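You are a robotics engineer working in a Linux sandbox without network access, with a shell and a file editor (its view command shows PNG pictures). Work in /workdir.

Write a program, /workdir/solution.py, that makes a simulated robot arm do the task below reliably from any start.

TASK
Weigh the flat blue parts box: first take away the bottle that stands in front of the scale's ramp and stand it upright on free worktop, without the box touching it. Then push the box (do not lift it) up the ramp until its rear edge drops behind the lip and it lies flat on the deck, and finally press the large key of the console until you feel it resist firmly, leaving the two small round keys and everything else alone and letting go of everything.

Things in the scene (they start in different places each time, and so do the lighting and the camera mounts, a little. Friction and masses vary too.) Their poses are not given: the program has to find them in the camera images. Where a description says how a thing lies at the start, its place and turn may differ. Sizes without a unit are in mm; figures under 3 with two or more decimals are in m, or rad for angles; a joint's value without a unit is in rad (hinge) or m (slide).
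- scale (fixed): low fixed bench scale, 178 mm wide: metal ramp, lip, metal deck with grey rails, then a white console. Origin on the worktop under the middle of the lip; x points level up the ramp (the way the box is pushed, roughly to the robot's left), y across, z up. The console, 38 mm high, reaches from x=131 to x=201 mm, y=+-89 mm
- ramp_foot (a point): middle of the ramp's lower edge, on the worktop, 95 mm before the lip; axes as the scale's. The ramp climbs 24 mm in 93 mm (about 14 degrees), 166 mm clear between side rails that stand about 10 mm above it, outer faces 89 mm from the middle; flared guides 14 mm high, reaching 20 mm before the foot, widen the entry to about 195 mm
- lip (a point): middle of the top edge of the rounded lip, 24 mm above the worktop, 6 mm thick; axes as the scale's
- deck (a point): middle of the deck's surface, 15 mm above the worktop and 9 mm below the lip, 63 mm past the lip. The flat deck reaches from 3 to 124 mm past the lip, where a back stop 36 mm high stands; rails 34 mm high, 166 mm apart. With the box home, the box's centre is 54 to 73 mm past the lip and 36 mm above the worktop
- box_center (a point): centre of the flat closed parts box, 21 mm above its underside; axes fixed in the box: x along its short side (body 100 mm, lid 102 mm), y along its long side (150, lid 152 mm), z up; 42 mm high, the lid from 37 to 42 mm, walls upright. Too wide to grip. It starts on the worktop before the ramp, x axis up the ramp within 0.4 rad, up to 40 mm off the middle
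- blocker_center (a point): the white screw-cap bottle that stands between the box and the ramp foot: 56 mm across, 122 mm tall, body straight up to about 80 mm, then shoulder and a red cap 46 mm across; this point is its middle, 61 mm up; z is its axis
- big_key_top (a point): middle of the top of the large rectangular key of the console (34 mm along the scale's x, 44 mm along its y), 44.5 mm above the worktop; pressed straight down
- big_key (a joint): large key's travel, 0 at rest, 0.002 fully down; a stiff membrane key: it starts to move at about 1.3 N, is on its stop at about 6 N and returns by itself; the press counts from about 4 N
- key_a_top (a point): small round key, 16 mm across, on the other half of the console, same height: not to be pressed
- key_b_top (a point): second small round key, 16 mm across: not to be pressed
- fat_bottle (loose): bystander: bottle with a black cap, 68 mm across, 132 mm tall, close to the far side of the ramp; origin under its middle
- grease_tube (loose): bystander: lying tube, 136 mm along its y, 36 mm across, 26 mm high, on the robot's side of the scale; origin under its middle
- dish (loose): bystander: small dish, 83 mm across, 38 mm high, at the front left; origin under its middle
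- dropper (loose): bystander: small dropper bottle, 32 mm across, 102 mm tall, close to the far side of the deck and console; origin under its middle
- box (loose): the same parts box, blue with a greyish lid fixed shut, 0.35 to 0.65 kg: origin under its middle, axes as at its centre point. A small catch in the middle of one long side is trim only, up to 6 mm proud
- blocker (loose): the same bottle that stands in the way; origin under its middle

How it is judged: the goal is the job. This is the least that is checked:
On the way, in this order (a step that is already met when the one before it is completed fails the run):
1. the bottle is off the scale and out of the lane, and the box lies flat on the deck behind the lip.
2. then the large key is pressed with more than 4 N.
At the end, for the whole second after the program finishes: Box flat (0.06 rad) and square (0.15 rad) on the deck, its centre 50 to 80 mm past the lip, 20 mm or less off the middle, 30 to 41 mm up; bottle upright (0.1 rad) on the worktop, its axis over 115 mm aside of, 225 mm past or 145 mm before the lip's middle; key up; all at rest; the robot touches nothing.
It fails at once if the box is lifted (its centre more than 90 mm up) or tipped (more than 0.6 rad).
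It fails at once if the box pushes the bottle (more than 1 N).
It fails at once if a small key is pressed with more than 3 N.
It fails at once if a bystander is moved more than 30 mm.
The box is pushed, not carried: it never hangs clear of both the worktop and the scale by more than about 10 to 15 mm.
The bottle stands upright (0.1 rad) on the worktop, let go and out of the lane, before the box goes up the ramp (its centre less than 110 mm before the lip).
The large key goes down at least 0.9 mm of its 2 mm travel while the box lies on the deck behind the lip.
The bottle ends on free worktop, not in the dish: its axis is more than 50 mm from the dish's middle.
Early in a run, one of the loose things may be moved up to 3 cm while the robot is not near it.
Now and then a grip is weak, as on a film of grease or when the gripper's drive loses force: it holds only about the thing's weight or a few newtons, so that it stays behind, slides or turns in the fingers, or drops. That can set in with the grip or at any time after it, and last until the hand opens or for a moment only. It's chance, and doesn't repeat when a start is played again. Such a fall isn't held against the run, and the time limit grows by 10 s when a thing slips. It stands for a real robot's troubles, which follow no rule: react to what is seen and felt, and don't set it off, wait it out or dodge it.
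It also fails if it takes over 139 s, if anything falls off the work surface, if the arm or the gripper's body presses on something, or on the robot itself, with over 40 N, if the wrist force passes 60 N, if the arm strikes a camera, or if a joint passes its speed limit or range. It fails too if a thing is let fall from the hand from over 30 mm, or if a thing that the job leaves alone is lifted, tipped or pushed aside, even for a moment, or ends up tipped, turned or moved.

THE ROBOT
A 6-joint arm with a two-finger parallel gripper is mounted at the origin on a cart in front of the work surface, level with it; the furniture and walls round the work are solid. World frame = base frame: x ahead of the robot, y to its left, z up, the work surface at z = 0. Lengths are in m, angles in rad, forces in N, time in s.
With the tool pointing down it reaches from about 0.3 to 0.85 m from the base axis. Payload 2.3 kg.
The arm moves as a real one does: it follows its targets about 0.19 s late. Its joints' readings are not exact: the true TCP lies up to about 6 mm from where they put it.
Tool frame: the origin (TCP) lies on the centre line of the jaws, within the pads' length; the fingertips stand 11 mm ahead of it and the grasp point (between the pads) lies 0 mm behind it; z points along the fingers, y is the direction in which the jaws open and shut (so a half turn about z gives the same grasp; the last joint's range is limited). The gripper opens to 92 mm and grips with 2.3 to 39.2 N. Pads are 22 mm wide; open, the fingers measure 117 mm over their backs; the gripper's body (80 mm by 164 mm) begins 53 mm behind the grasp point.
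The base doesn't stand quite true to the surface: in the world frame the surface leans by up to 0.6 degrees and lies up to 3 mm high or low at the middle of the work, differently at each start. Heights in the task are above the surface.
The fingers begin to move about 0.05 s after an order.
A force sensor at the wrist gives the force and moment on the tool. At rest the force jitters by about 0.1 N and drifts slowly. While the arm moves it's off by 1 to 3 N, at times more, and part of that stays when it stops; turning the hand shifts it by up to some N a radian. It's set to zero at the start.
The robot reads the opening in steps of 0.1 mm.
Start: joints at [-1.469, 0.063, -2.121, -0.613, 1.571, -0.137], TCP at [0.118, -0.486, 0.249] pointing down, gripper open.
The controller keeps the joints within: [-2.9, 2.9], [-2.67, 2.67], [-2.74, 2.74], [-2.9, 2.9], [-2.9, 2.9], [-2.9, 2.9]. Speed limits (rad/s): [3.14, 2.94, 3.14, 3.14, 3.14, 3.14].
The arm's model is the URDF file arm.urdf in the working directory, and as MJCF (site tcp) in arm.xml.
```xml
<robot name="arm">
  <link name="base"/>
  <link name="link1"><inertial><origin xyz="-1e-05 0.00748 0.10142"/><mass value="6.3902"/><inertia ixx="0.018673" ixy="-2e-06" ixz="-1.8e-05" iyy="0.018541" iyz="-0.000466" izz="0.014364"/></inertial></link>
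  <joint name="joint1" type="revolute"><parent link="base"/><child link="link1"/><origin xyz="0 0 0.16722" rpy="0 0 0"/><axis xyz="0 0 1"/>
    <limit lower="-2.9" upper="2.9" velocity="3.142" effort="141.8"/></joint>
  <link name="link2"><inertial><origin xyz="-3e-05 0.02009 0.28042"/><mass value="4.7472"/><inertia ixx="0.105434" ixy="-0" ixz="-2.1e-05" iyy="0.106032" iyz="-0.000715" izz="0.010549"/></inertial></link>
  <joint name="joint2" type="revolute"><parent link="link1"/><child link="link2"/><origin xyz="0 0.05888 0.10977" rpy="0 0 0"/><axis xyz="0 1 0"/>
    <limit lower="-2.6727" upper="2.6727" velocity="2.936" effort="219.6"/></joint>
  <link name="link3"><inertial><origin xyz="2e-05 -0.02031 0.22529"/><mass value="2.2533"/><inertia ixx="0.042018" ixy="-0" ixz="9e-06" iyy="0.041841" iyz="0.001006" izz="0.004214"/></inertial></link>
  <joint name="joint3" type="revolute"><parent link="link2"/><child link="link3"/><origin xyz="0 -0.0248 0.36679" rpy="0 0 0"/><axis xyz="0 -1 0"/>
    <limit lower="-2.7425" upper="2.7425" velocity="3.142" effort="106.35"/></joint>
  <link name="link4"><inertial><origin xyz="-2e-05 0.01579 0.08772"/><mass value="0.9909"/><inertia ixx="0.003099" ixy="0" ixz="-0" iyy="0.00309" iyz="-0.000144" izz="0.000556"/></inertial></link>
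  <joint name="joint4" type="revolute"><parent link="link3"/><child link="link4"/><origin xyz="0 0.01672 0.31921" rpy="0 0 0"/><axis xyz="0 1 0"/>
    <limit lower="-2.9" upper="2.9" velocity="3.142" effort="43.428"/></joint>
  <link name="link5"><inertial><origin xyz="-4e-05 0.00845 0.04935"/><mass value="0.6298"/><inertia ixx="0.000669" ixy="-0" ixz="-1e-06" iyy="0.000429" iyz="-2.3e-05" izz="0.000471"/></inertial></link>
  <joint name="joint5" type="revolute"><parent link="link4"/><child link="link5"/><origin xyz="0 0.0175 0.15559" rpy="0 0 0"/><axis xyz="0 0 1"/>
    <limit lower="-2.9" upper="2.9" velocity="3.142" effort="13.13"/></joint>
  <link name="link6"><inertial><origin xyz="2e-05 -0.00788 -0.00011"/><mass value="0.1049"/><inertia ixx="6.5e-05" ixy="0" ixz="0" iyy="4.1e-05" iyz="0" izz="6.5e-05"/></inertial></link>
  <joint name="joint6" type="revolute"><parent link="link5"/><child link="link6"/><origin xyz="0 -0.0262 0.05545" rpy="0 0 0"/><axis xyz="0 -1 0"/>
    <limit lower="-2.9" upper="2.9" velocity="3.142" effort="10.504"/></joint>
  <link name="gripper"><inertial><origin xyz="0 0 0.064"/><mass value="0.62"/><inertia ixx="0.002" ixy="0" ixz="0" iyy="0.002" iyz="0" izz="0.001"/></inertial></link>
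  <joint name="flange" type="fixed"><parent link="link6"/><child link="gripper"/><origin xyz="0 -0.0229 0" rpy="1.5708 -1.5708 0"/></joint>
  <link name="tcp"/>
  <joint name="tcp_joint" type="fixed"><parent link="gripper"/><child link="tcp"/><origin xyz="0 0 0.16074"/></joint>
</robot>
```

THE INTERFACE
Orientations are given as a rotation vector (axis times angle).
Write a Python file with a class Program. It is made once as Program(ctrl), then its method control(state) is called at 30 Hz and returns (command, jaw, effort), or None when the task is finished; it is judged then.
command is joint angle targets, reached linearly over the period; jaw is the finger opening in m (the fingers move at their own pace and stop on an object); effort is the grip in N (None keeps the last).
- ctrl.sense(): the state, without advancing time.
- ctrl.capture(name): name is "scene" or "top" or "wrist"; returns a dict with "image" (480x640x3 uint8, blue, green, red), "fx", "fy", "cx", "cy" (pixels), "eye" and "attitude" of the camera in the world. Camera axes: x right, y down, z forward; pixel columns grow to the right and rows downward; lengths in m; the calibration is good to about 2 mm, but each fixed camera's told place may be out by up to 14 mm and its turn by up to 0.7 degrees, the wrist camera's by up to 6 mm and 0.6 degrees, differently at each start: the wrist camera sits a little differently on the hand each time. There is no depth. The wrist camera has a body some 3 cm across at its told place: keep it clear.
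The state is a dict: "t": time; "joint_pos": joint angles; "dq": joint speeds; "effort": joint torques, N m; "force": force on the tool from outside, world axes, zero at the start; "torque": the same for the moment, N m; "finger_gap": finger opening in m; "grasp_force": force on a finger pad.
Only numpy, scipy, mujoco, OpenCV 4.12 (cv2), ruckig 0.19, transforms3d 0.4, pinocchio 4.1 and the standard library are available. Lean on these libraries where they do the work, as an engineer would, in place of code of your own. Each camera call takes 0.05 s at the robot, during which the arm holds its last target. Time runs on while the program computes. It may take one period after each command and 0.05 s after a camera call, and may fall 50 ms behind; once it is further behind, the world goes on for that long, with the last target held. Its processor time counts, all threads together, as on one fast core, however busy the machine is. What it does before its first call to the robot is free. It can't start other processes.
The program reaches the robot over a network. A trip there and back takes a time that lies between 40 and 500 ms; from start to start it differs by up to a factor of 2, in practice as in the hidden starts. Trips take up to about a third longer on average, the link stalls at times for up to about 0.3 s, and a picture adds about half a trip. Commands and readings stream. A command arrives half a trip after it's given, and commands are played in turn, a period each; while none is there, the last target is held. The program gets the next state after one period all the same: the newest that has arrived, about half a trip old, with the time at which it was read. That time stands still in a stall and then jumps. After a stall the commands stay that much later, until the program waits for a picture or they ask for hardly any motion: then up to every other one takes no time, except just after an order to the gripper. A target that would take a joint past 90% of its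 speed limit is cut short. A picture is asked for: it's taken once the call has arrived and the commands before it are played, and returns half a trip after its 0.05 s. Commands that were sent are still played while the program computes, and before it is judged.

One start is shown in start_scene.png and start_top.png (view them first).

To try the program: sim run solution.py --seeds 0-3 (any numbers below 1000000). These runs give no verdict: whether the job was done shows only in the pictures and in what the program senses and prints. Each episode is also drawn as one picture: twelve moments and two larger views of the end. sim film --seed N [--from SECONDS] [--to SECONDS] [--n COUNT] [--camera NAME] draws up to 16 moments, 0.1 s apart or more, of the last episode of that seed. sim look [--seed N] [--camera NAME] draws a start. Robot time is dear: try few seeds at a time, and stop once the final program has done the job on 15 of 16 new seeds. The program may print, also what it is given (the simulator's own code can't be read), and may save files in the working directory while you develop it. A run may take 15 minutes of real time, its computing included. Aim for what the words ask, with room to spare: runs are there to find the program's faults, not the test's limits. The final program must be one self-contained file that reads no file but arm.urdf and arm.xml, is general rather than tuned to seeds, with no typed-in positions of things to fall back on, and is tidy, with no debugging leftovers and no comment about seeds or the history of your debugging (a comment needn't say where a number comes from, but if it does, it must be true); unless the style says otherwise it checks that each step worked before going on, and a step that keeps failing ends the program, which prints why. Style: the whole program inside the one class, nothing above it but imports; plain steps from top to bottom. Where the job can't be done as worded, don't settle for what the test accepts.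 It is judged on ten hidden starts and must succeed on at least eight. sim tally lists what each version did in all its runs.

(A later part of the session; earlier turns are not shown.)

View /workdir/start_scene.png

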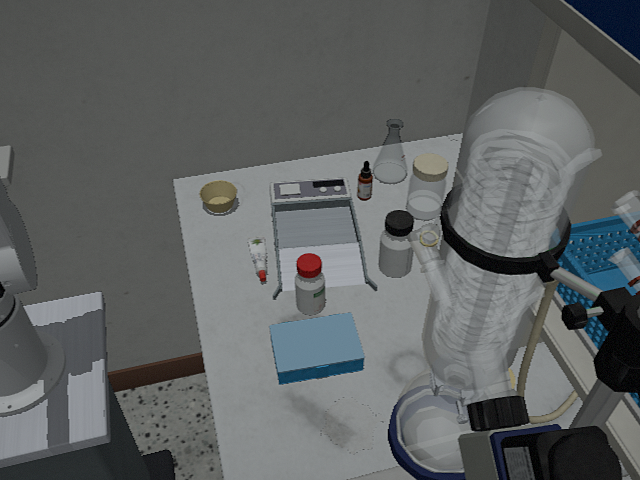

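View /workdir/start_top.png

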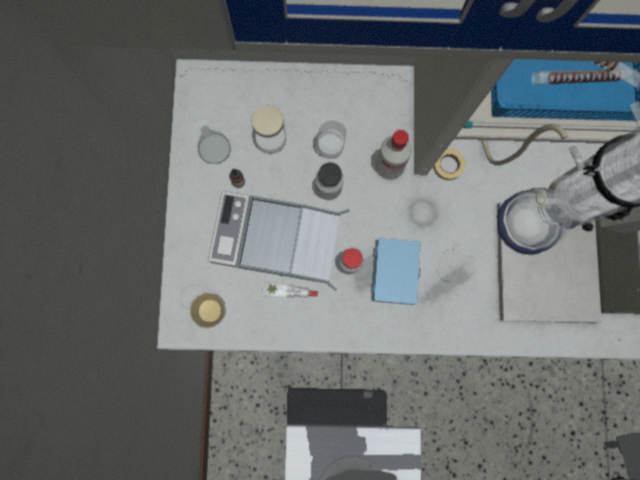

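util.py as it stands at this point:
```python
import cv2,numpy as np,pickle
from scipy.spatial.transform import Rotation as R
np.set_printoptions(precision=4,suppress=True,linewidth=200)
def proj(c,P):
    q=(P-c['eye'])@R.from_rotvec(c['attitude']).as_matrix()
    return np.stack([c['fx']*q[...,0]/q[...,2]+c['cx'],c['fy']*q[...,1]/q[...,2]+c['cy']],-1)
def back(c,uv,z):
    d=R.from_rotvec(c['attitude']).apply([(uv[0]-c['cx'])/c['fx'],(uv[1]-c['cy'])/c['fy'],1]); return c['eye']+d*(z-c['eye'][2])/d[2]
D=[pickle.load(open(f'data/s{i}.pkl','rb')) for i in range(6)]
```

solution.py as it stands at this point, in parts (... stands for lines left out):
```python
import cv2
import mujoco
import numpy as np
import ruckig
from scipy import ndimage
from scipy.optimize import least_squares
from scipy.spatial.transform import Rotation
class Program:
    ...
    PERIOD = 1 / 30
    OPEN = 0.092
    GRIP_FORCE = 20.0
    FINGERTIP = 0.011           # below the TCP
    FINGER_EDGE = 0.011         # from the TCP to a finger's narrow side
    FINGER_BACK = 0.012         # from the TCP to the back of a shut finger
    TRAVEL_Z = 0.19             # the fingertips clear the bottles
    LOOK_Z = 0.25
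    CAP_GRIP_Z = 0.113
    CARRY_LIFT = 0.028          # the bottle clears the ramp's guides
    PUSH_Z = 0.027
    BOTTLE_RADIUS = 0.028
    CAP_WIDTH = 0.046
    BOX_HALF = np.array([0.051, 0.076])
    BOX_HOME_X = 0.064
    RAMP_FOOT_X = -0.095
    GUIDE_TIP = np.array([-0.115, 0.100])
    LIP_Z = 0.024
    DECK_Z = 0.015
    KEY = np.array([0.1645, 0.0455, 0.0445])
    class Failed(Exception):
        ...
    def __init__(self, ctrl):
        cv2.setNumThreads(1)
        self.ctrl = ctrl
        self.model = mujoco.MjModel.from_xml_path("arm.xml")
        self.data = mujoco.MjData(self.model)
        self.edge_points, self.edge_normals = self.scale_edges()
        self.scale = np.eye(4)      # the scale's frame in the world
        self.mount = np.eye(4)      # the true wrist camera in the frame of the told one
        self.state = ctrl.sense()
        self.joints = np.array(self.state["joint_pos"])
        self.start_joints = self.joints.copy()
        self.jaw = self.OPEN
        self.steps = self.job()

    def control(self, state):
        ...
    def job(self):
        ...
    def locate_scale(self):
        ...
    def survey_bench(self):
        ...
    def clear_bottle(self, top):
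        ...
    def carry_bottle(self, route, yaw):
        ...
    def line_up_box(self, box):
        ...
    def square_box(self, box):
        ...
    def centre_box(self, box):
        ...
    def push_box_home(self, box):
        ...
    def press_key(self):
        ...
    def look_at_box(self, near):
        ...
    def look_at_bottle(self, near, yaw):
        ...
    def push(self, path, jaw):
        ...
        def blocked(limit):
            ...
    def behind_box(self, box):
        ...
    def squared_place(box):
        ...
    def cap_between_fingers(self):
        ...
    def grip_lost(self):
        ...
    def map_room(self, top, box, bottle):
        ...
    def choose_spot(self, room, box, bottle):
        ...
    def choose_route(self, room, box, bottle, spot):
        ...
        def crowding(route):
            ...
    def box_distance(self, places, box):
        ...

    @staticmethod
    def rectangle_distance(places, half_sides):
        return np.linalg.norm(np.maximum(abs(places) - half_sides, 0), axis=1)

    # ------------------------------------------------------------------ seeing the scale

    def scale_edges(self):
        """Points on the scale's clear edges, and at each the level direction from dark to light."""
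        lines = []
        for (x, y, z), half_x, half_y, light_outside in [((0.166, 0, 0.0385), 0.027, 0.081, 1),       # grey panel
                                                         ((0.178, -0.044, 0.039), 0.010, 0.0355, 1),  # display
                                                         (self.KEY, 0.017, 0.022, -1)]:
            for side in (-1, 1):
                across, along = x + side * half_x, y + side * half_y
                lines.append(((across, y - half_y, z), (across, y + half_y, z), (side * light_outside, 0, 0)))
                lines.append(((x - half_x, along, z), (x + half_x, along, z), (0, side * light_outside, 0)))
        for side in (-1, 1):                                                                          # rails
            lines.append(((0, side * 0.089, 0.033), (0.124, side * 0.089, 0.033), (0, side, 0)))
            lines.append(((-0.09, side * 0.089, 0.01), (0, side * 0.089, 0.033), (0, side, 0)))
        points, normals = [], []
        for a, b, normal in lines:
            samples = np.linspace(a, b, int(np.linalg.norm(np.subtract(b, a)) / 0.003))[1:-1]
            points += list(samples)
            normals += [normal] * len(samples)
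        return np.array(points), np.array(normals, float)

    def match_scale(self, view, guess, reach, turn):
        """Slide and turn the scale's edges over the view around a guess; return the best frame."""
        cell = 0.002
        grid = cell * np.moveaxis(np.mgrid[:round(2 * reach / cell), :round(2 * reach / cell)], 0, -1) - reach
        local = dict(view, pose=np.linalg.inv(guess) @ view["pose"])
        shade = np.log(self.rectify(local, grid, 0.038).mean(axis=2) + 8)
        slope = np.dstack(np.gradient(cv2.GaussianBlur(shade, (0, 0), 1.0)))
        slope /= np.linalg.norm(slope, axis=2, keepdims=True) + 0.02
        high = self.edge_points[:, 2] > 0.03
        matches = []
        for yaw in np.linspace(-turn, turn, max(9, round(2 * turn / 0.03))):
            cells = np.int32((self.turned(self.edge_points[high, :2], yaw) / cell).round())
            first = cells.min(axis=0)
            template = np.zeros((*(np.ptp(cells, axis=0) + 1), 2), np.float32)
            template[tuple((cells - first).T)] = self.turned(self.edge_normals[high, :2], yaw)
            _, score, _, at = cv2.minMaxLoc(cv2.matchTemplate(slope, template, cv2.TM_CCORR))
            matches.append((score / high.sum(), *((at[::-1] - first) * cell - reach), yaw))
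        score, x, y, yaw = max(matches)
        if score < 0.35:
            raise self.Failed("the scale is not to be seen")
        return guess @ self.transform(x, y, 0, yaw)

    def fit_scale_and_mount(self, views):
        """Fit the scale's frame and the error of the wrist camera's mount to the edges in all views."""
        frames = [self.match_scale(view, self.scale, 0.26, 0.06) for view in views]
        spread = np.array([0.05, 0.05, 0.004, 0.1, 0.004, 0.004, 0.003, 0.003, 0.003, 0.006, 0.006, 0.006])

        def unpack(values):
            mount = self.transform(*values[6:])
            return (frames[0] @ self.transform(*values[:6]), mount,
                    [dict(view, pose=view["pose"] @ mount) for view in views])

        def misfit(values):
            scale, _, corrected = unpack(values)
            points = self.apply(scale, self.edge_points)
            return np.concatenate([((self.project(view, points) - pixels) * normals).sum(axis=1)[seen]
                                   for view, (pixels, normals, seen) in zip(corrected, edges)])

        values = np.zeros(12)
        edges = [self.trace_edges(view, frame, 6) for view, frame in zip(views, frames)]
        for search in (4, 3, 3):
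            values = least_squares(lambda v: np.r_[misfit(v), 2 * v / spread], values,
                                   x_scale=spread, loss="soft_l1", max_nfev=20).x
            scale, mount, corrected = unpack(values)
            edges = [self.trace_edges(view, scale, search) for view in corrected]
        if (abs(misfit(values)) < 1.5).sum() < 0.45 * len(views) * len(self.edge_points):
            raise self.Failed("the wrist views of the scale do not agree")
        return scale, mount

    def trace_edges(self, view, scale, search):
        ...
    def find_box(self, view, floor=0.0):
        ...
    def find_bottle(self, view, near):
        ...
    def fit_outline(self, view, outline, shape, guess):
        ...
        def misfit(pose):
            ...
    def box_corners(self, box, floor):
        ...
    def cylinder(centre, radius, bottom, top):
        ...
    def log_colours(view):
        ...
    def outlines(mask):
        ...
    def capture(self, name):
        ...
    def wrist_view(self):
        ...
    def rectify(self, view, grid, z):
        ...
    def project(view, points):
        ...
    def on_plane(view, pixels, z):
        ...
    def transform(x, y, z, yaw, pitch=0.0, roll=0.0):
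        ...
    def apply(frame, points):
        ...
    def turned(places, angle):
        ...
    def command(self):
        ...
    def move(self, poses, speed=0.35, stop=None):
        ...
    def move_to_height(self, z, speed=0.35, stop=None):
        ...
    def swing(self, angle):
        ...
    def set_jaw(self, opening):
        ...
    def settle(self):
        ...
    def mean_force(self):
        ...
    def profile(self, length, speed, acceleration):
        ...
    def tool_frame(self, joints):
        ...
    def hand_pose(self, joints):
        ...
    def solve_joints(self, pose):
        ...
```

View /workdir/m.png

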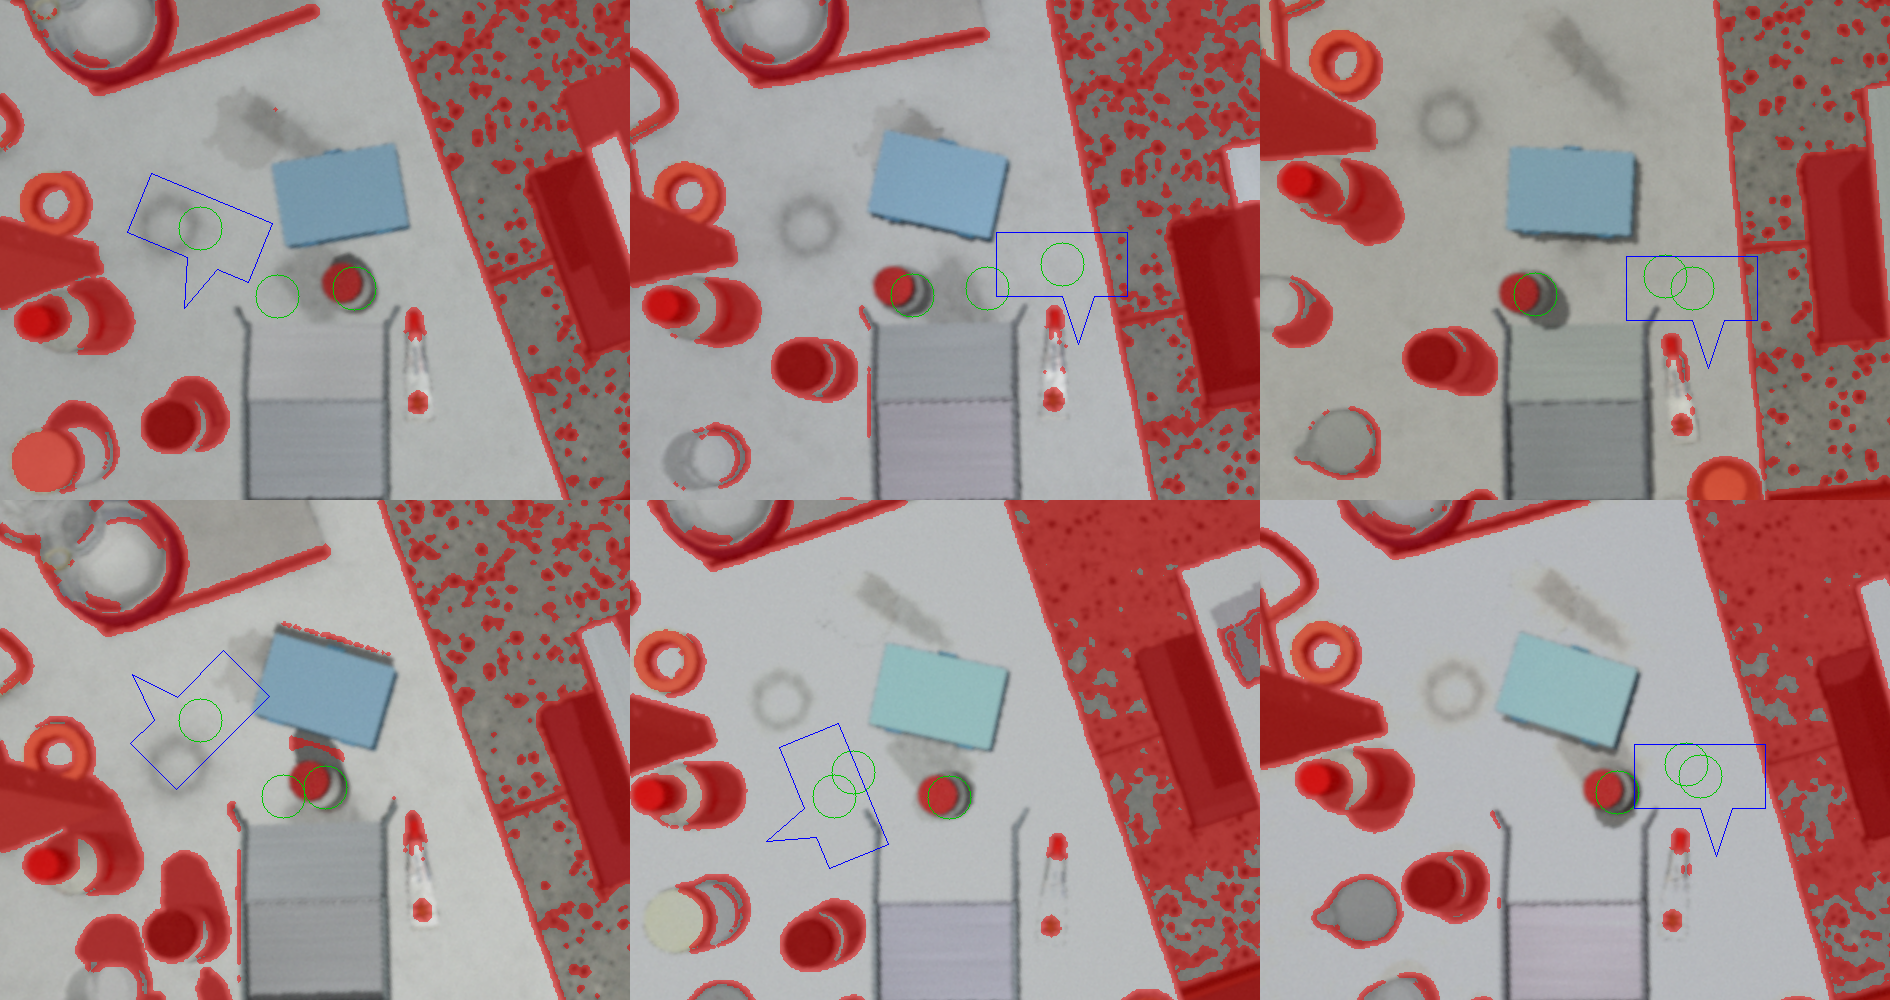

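```bash
cd /workdir; cat > wrap.py <<'E'

import pickle, inspect
np.set_printoptions(precision=4,suppress=True,linewidth=200)
Base=Program
class Program(Base):
    def __init__(s,ctrl):
        s.views=[]; s.log=[]; s.ev=[]
        super().__init__(ctrl)
    def say(s,*a): print('%.1f'%s.state['t'],*a); s.ev.append((s.state['t'],a))
    def capture(s,n):
        v=super().capture(n); s.views.append(dict(v,image=v['image'].astype('u1'),name=n,t=s.state['t'],q=s.joints.copy())); return v
    def control(s,st):
        try: r=super().control(st)
        except Exception:
            import traceback; print(traceback.format_exc()); r=None
        s.log.append(np.r_[st['t'],s.hand_pose(st['joint_pos']),st['force'],st['finger_gap'],st['grasp_force'],s.hand_pose(s.joints)])
        if r is None:
            n='data/r%d.pkl'%int(s.views[0]['pose'][0,3]*1e6); print(n)
            pickle.dump(dict(views=s.views,log=np.array(s.log),ev=s.ev,scale=s.scale,mount=s.mount),open(n,'wb'))
        return r
    def fit_scale_and_mount(s,v):
        a,b=super().fit_scale_and_mount(v); e=lambda f:Rotation.from_matrix(f[:3,:3]).as_euler('ZYX')
        s.say('scale',a[:3,3],e(a),'mount',b[:3,3],e(b)); return a,b
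    def fit_outline(s,*a):
        r=super().fit_outline(*a); s.say('box' if len(r[0])==3 else 'cap',r[0],'%.2f'%r[1]); return r
    def choose_spot(s,*a):
        r=super().choose_spot(*a); s.say('spot',*r); return r
    def press_key(s):
        n=len(s.log); yield from super().press_key(); L=np.array(s.log[n:]); f=L[:,7]-L[-1,7]; i=f.argmax()
        s.say('key force %.1f tip z %.4f'%(f[i],L[i,3]-.011))
    def push(s,path,jaw):
        n=len(s.log); yield from super().push(path,jaw); L=np.array(s.log[n:])
        s.say('pushed',jaw,np.array(path[-1]),'maxF %.1f'%np.linalg.norm(L[:,5:8]-L[0,5:8],axis=1).max())
E
cat solution.py wrap.py > dev.py; cat >> dev.py <<'E'
    def job(s):
        yield from s.locate_scale()
        yield from s.look_at_box((-.255,0))
E
sim run dev.py --seeds 0-3
```

```text
seed 0: ran (15.24 s, 0.65 s of it while the program computed)
  peaks (forces smoothed over 0.04 s; joint_speed as a share of its limit): {'wrist_N': 1.1, 'joint_speed': 0.6}
  printed:
    9.4 scale [ 0.5683  0.1018 -0.0023] [ 1.2343 -0.0332 -0.0012] mount [ 0.0001 -0.0032 -0.0027] [ 0.0081 -0.0016 -0.0019]
    13.4 box [-0.2487  0.0403  0.1471] 0.50
    data/r362392.pkl
seed 1: ran (17.37 s, 0.63 s of it while the program computed)
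  peaks (forces smoothed over 0.04 s; joint_speed as a share of its limit): {'wrist_N': 1.11, 'joint_speed': 0.6}
  printed:
    10.8 scale [ 0.5401  0.1973 -0.0007] [1.4908 0.0124 0.0067] mount [ 0.004  -0.0003 -0.0006] [0.0076 0.0005 0.0056]
    15.2 box [-0.2537 -0.0008 -0.0602] 1.00
    data/r363258.pkl
seed 2: ran (15.97 s, 0.62 s of it while the program computed)
  peaks (forces smoothed over 0.04 s; joint_speed as a share of its limit): {'wrist_N': 1.12, 'joint_speed': 0.6}
  printed:
    9.8 scale [ 0.5678  0.0469 -0.0029] [ 1.2931 -0.0206  0.0042] mount [-0.0093 -0.0092 -0.0039] [-0.0388  0.022  -0.019 ]
    13.9 box [-0.2513  0.0393 -0.3138] 0.99
    data/r342874.pkl
seed 3: ran (16.54 s, 0.64 s of it while the program computed)
  peaks (forces smoothed over 0.04 s; joint_speed as a share of its limit): {'wrist_N': 1.18, 'joint_speed': 0.6}
  printed:
    10.2 scale [ 0.5446  0.0786 -0.0016] [ 1.3885  0.0022 -0.0027] mount [ 0.0004  0.0011 -0.0005] [0.0062 0.0004 0.0021]
    14.5 box [-0.2573 -0.0004 -0.238 ] 1.00
    data/r345910.pkl
seed 0 drawn, picture: /workdir/pics/film_11_0.png
seed 1 drawn, picture: /workdir/pics/film_11_1.png
seed 2 drawn, picture: /workdir/pics/film_11_2.png
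seed 3 drawn, picture: /workdir/pics/film_11_3.png
4 run
```

```bash
cd /workdir; cat > t3.py <<'E'
from util import *
import sys
exec(open('solution.py').read())
class C:
    def sense(s): return D[0][0]['st']
rows=[]
for n in sys.argv[1:]:
    r=pickle.load(open(f'data/r{n}.pkl','rb')); p=Program(C()); V=[dict(v,image=np.float32(v['image'])) for v in r['views']]
    p.scale=p.match_scale(V[0],p.transform(.5,0,0,np.pi/2),.5,.7)
    for v in V[1:4]:
        f=p.match_scale(v,p.scale,.26,.06); print('   ',f[:3,3],np.arctan2(f[1,0],f[0,0]))
    S,M=p.fit_scale_and_mount(V[1:4]); e=lambda f:Rotation.from_matrix(f[:3,:3]).as_euler('ZYX'); print(S[:3,3],e(S),M[:3,3],e(M))
    row=[]
    for v in V[1:4]:
        v=dict(v,pose=v['pose']@M); im=cv2.convertScaleAbs(v['image'],alpha=1.6); a=p.project(v,p.apply(S,p.edge_points)); b,_,ok=p.trace_edges(v,S,3)
        d=np.linalg.norm(a-b,axis=1); print('    seen %.2f med %.2f'%(ok.mean(),np.median(d[ok])))
        for q,o in zip(a,ok): cv2.circle(im,tuple(np.int32(q.round()).tolist()),1,(0,255,0) if o else (0,0,255),-1)
        row.append(im)
    rows.append(np.hstack(row))
cv2.imwrite('m.png',np.vstack(rows[:3]))
E
python t3.py 362392 342874 363258 345910
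```

View /workdir/m.png

```text
    [0.5664 0.0973 0.    ] 1.2355789354905484
    [0.5678 0.101  0.    ] 1.2655789354905487
    [0.5692 0.1047 0.    ] 1.2355789354905484
[ 0.5683  0.1018 -0.0023] [ 1.2343 -0.0332 -0.0012] [ 0.0001 -0.0032 -0.0027] [ 0.0081 -0.0016 -0.0019]
    seen 0.82 med 0.50
    seen 0.90 med 0.50
    seen 0.77 med 0.50
    [0.5607 0.0446 0.    ] 1.2360137180992443
    [0.5614 0.0465 0.    ] 1.2660137180992443
    [0.5615 0.0528 0.    ] 1.2510137180992442
[ 0.5678  0.0469 -0.0029] [ 1.2931 -0.0206  0.0042] [-0.0093 -0.0092 -0.0039] [-0.0388  0.022  -0.019 ]
    seen 0.89 med 0.50
    seen 0.90 med 0.75
    seen 0.81 med 0.50
    [0.534  0.1971 0.    ] 1.4790571963601138
    [0.5407 0.2024 0.    ] 1.5090571963601138
    [0.5444 0.1999 0.    ] 1.4940571963601137
[ 0.5401  0.1973 -0.0007] [1.4908 0.0124 0.0067] [ 0.004  -0.0003 -0.0006] [0.0076 0.0005 0.0056]
    seen 0.95 med 0.25
    seen 0.95 med 0.50
    seen 0.79 med 0.50
    [0.5446 0.0802 0.    ] 1.387752848534027
    [0.5461 0.0778 0.    ] 1.4027528485340268
    [0.5437 0.0762 0.    ] 1.387752848534027
[ 0.5446  0.0786 -0.0016] [ 1.3885  0.0022 -0.0027] [ 0.0004  0.0011 -0.0005] [0.0062 0.0004 0.0021]
    seen 0.87 med 0.50
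    seen 1.00 med 0.50
    seen 0.82 med 0.25
```

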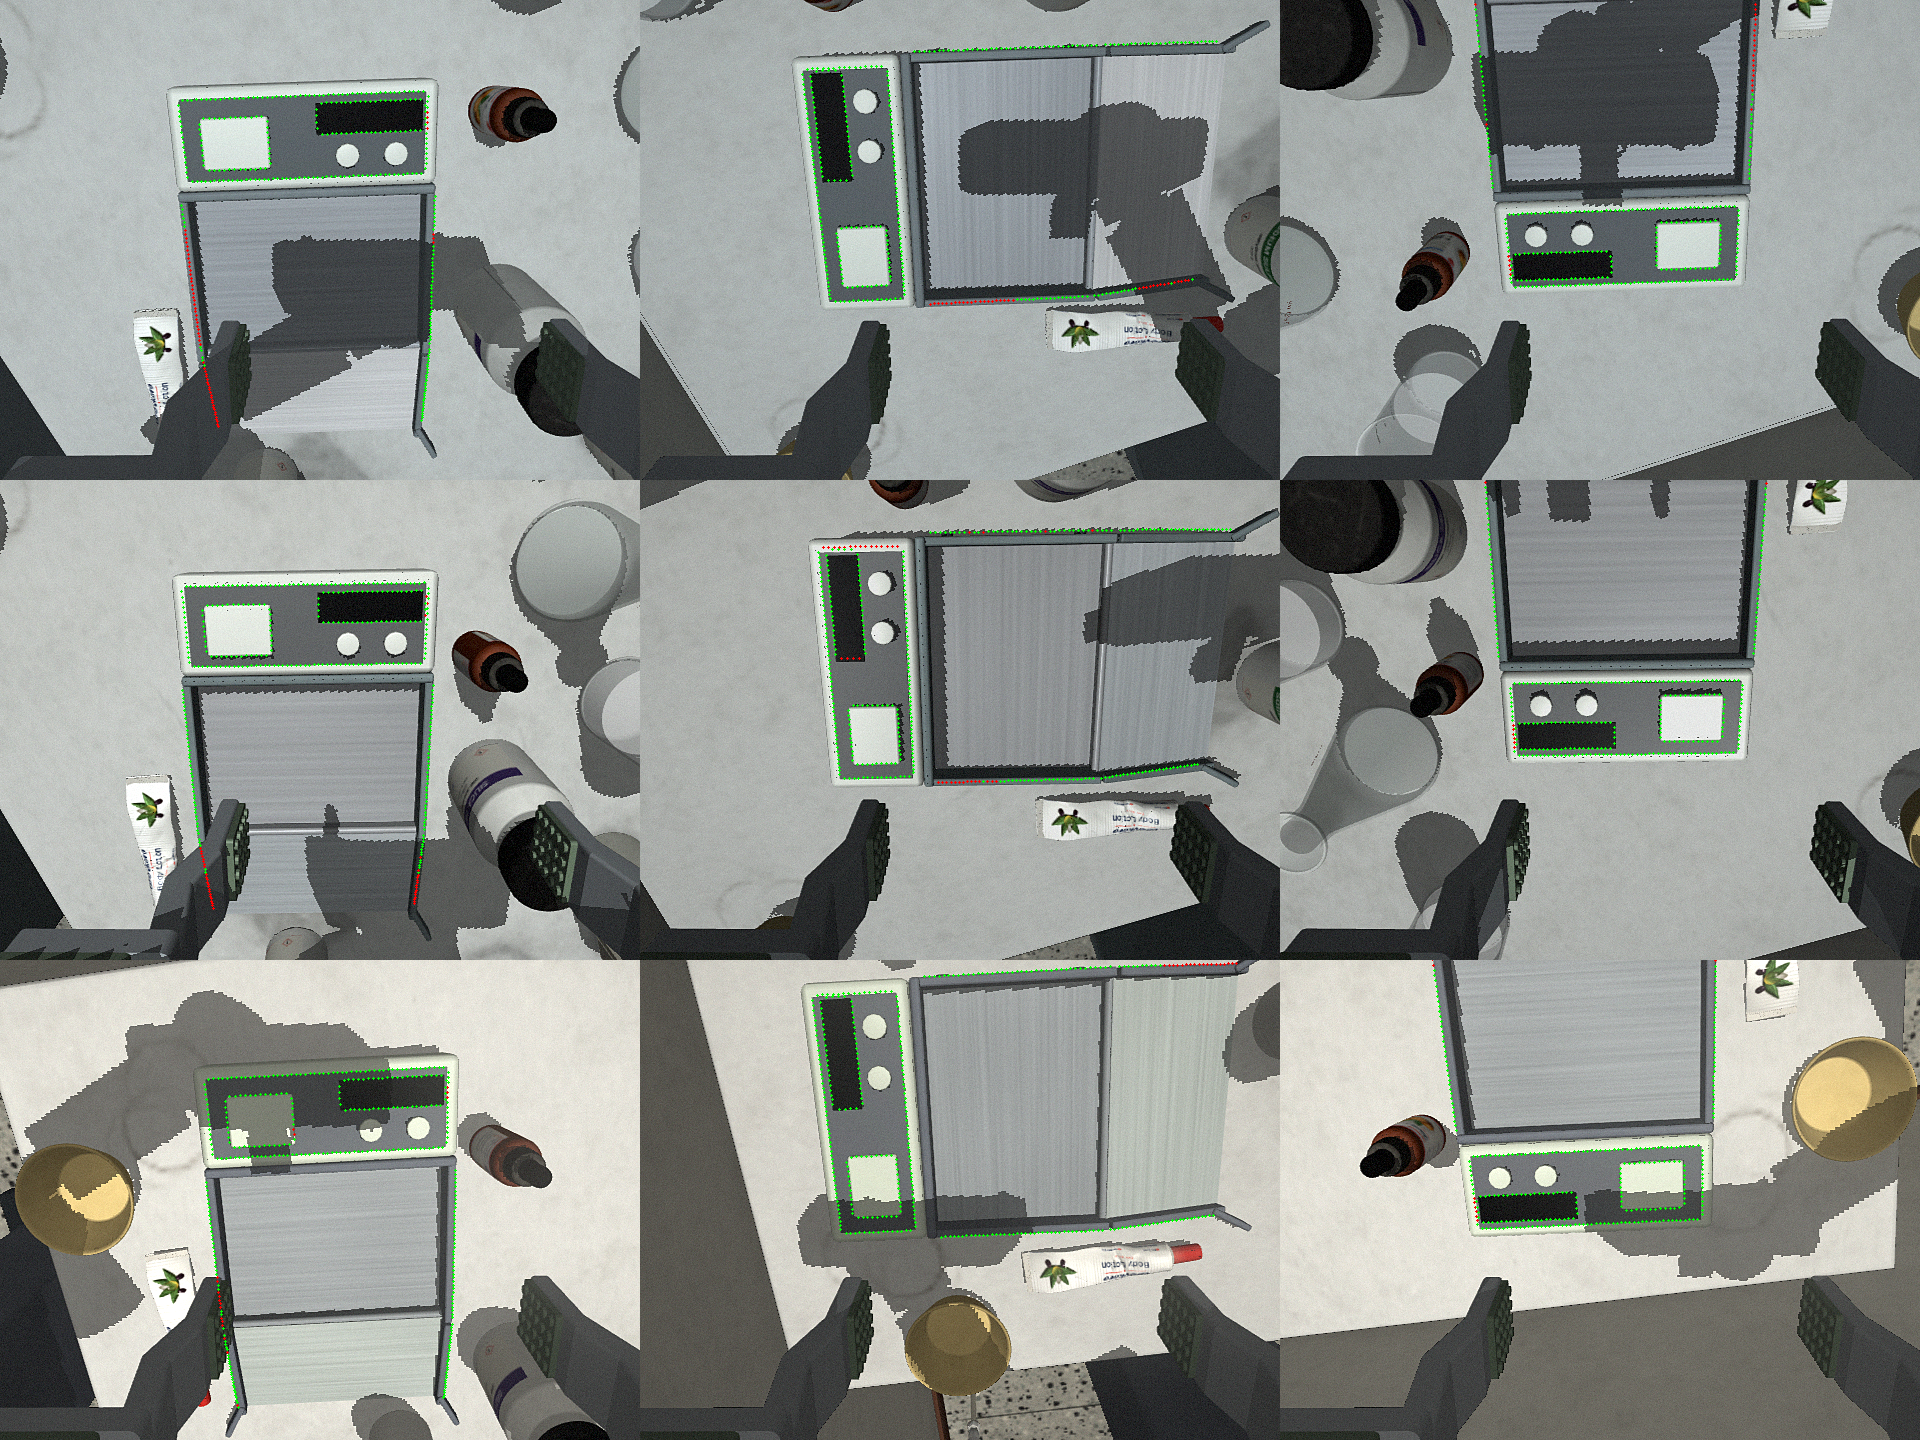

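```bash
cd /workdir; python - <<'E'
s=open('solution.py').read()
a=s.index("    def scale_edges"); b=s.index("    def match_scale")
s=s[:a]+'''    def scale_edges(self, close_up):
        """Points on the scale's clear edges, and at each the level direction from dark to light."""
        def rectangle(x, y, z, half_x, half_y, light_outside):
            corners = np.array([(x, y, z)]) + np.array([(1, -1, 0), (1, 1, 0), (-1, 1, 0), (-1, -1, 0)]) * (half_x, half_y, 0)
            outwards = np.array([(1, 0, 0), (0, 1, 0), (-1, 0, 0), (0, -1, 0)])
            return list(zip(corners, np.roll(corners, -1, axis=0), light_outside * outwards))

        panel = rectangle(0.166, 0, 0.0385, 0.027, 0.081, 1)
        display = rectangle(0.178, -0.044, 0.039, 0.010, 0.0355, 1)[:3]     # its fourth side runs into the panel's
        lines = panel + display + rectangle(*self.KEY, 0.017, 0.022, -1)
        # Close up, a rail's top is lighter than its inner wall; from afar, the rail is a dark line.
        for y, light_outside in [(0.0835, 1)] if close_up else [(0.082, -1), (0.090, 1)]:
            for side in (-1, 1):
                rail = [(-0.09, side * y, 0.011), (0, side * y, 0.0335), (0.12, side * y, 0.0335)]
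                lines += [(a, b, (0, side * light_outside, 0)) for a, b in zip(rail, rail[1:])]
        points, normals = [], []
        for a, b, normal in lines:
            samples = np.linspace(a, b, int(np.linalg.norm(np.subtract(b, a)) / 0.003))[1:-1]
            points += list(samples)
            normals += [normal] * len(samples)
        return np.array(points), np.array(normals, float)

'''+s[b:]
s=s.replace("self.scale_edges()","self.scale_edges(close_up=True)")
s=s.replace('''        high = self.edge_points[:, 2] > 0.03
''','''        points, normals = self.scale_edges(close_up=False)
        high = points[:, 2] > 0.03
''').replace("self.edge_points[high","points[high").replace("self.edge_normals[high","normals[high")
s=s.replace('''            values = least_squares(lambda v: np.r_[misfit(v), 2 * v / spread], values,
                                   x_scale=spread, loss="soft_l1", max_nfev=20).x
''','''            values = least_squares(lambda v: np.r_[weights * misfit(v), 4 * v / spread], values, x_scale=spread).x
''').replace('''for view in corrected]
''','''for view in corrected]
            weights = 1 / np.hypot(1, misfit(values) / 0.7)
''').replace("        values = np.zeros(12)\n","        values, weights = np.zeros(12), 1.0\n").replace("(4, 3, 3)","(6, 4, 3, 3, 3)")
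open('solution.py','w').write(s)
E
cat > t4.py <<'E'
from util import *
import sys
exec(open('solution.py').read())
class C:
    def sense(s): return D[0][0]['st']
A=[];U=[]
for n in sys.argv[1:]:
    r=pickle.load(open(f'data/r{n}.pkl','rb')); p=Program(C()); V=[dict(v,image=np.float32(v['image'])) for v in r['views']]
    p.scale=p.match_scale(V[0],p.transform(.5,0,0,np.pi/2),.5,.7)
    S,M=p.fit_scale_and_mount(V[1:4]); e=lambda f:Rotation.from_matrix(f[:3,:3]).as_euler('ZYX'); print(e(p.scale)[0].round(3),S[:3,3],e(S),M[:3,3],e(M))
    for v in V[1:4]:
        v=dict(v,pose=v['pose']@M); a=p.project(v,p.apply(S,p.edge_points)); b,nn,ok=p.trace_edges(v,S,3)
        d=((b-a)*nn).sum(1); d[~ok]=np.nan; A.append(d); print('    seen %.2f med %.2f'%(ok.mean(),np.nanmean(abs(d))),end='')
    w=dict(V[4],pose=np.linalg.inv(S)@V[4]['pose']@M); bx=p.find_box(w); print(bx)
    im=cv2.convertScaleAbs(w['image'],alpha=1.5); B,G,Rr=p.log_colours(w)
    for o in p.outlines((B-Rr>.13)&(G-Rr>.11)): im[np.int32(o[:,1]),np.int32(o[:,0])]=(0,0,255)
    cv2.polylines(im,[cv2.convexHull(np.int32(p.project(w,p.box_corners(bx,0)).round()))],True,(0,255,0)); U.append(im)
A=np.array(A); P=p.edge_points; brk=np.r_[0,np.where(np.linalg.norm(np.diff(P,axis=0),axis=1)>.0042)[0]+1,len(P)]
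for i,j in zip(brk,brk[1:]): print(P[i:j].mean(0),p.edge_normals[i],np.array([np.nanmedian(A[k::3,i:j]) for k in range(3)]))
cv2.imwrite('m.png',np.vstack([np.hstack(U[:2]),np.hstack(U[2:4])]))
E
python t4.py 362392 342874 363258 345910
```

View /workdir/m.png

```text
1.206 [0.5675 0.1005 0.001 ] [ 1.2367 -0.0006 -0.    ] [-0.0002 -0.0019  0.    ] [0.0012 0.0005 0.0038]
    seen 0.85 med 0.44    seen 0.95 med 0.46    seen 0.79 med 0.52[-0.2471  0.036   0.1624]
1.236 [ 0.5624  0.0482 -0.0026] [ 1.2514 -0.0001  0.0001] [-0.0011 -0.0024 -0.0023] [-0.001  -0.0027  0.0027]
    seen 0.91 med 0.36    seen 1.00 med 0.42    seen 0.80 med 0.45[-0.2501  0.0206 -0.3083]
1.449 [ 0.5408  0.1977 -0.0013] [1.4945 0.0014 0.0007] [ 0.0036 -0.0009 -0.0011] [0.0028 0.002  0.0036]
    seen 0.98 med 0.48    seen 0.99 med 0.48    seen 0.79 med 0.50[-0.2549  0.0012 -0.0588]
1.358 [ 0.5449  0.0786 -0.0016] [ 1.3933 -0.0006 -0.0006] [ 0.0002  0.0005 -0.0008] [0.0015 0.0014 0.0001]
    seen 0.87 med 0.63    seen 0.95 med 0.55    seen 0.80 med 0.54[-0.2575  0.0014 -0.2387]
[ 0.193  -0.      0.0385] [1. 0. 0.] [0.25 0.5  0.25]
[0.166  0.081  0.0385] [0. 1. 0.] [-1.25 -0.5  -1.  ]
[0.139  0.     0.0385] [-1.  0.  0.] [0.25 0.25 0.25]
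[ 0.166  -0.081   0.0385] [ 0. -1.  0.] [-1.  -1.5 -1.5]
[ 0.188 -0.044  0.039] [1. 0. 0.] [0.25 0.5  0.25]
[ 0.178  -0.0085  0.039 ] [0. 1. 0.] [0.5  1.25 0.75]
[ 0.168 -0.044  0.039] [-1.  0.  0.] [0.   0.   0.25]
[0.1815 0.0455 0.0445] [-1.  0.  0.] [1.    1.25  1.375]
[0.1645 0.0675 0.0445] [ 0. -1.  0.] [1.75 1.25 1.5 ]
[0.1475 0.0455 0.0445] [1. 0. 0.] [ 0.25  0.   -0.5 ]
[0.1645 0.0235 0.0445] [0. 1. 0.] [-0.625 -0.25  -0.25 ]
[-0.045  -0.0835  0.0222] [ 0. -1.  0.] [ 0.    0.25 -1.5 ]
[ 0.06   -0.0835  0.0335] [ 0. -1.  0.] [ 0.   -0.25 -0.25]
[-0.045   0.0835  0.0222] [0. 1. 0.] [-0.25  0.25   nan]
[0.06   0.0835 0.0335] [0. 1. 0.] [-0.25  0.25  0.  ]
/workdir/t4.py:19: RuntimeWarning: All-NaN slice encountered
  for i,j in zip(brk,brk[1:]): print(P[i:j].mean(0),p.edge_normals[i],np.array([np.nanmedian(A[k::3,i:j]) for k in range(3)]))
```

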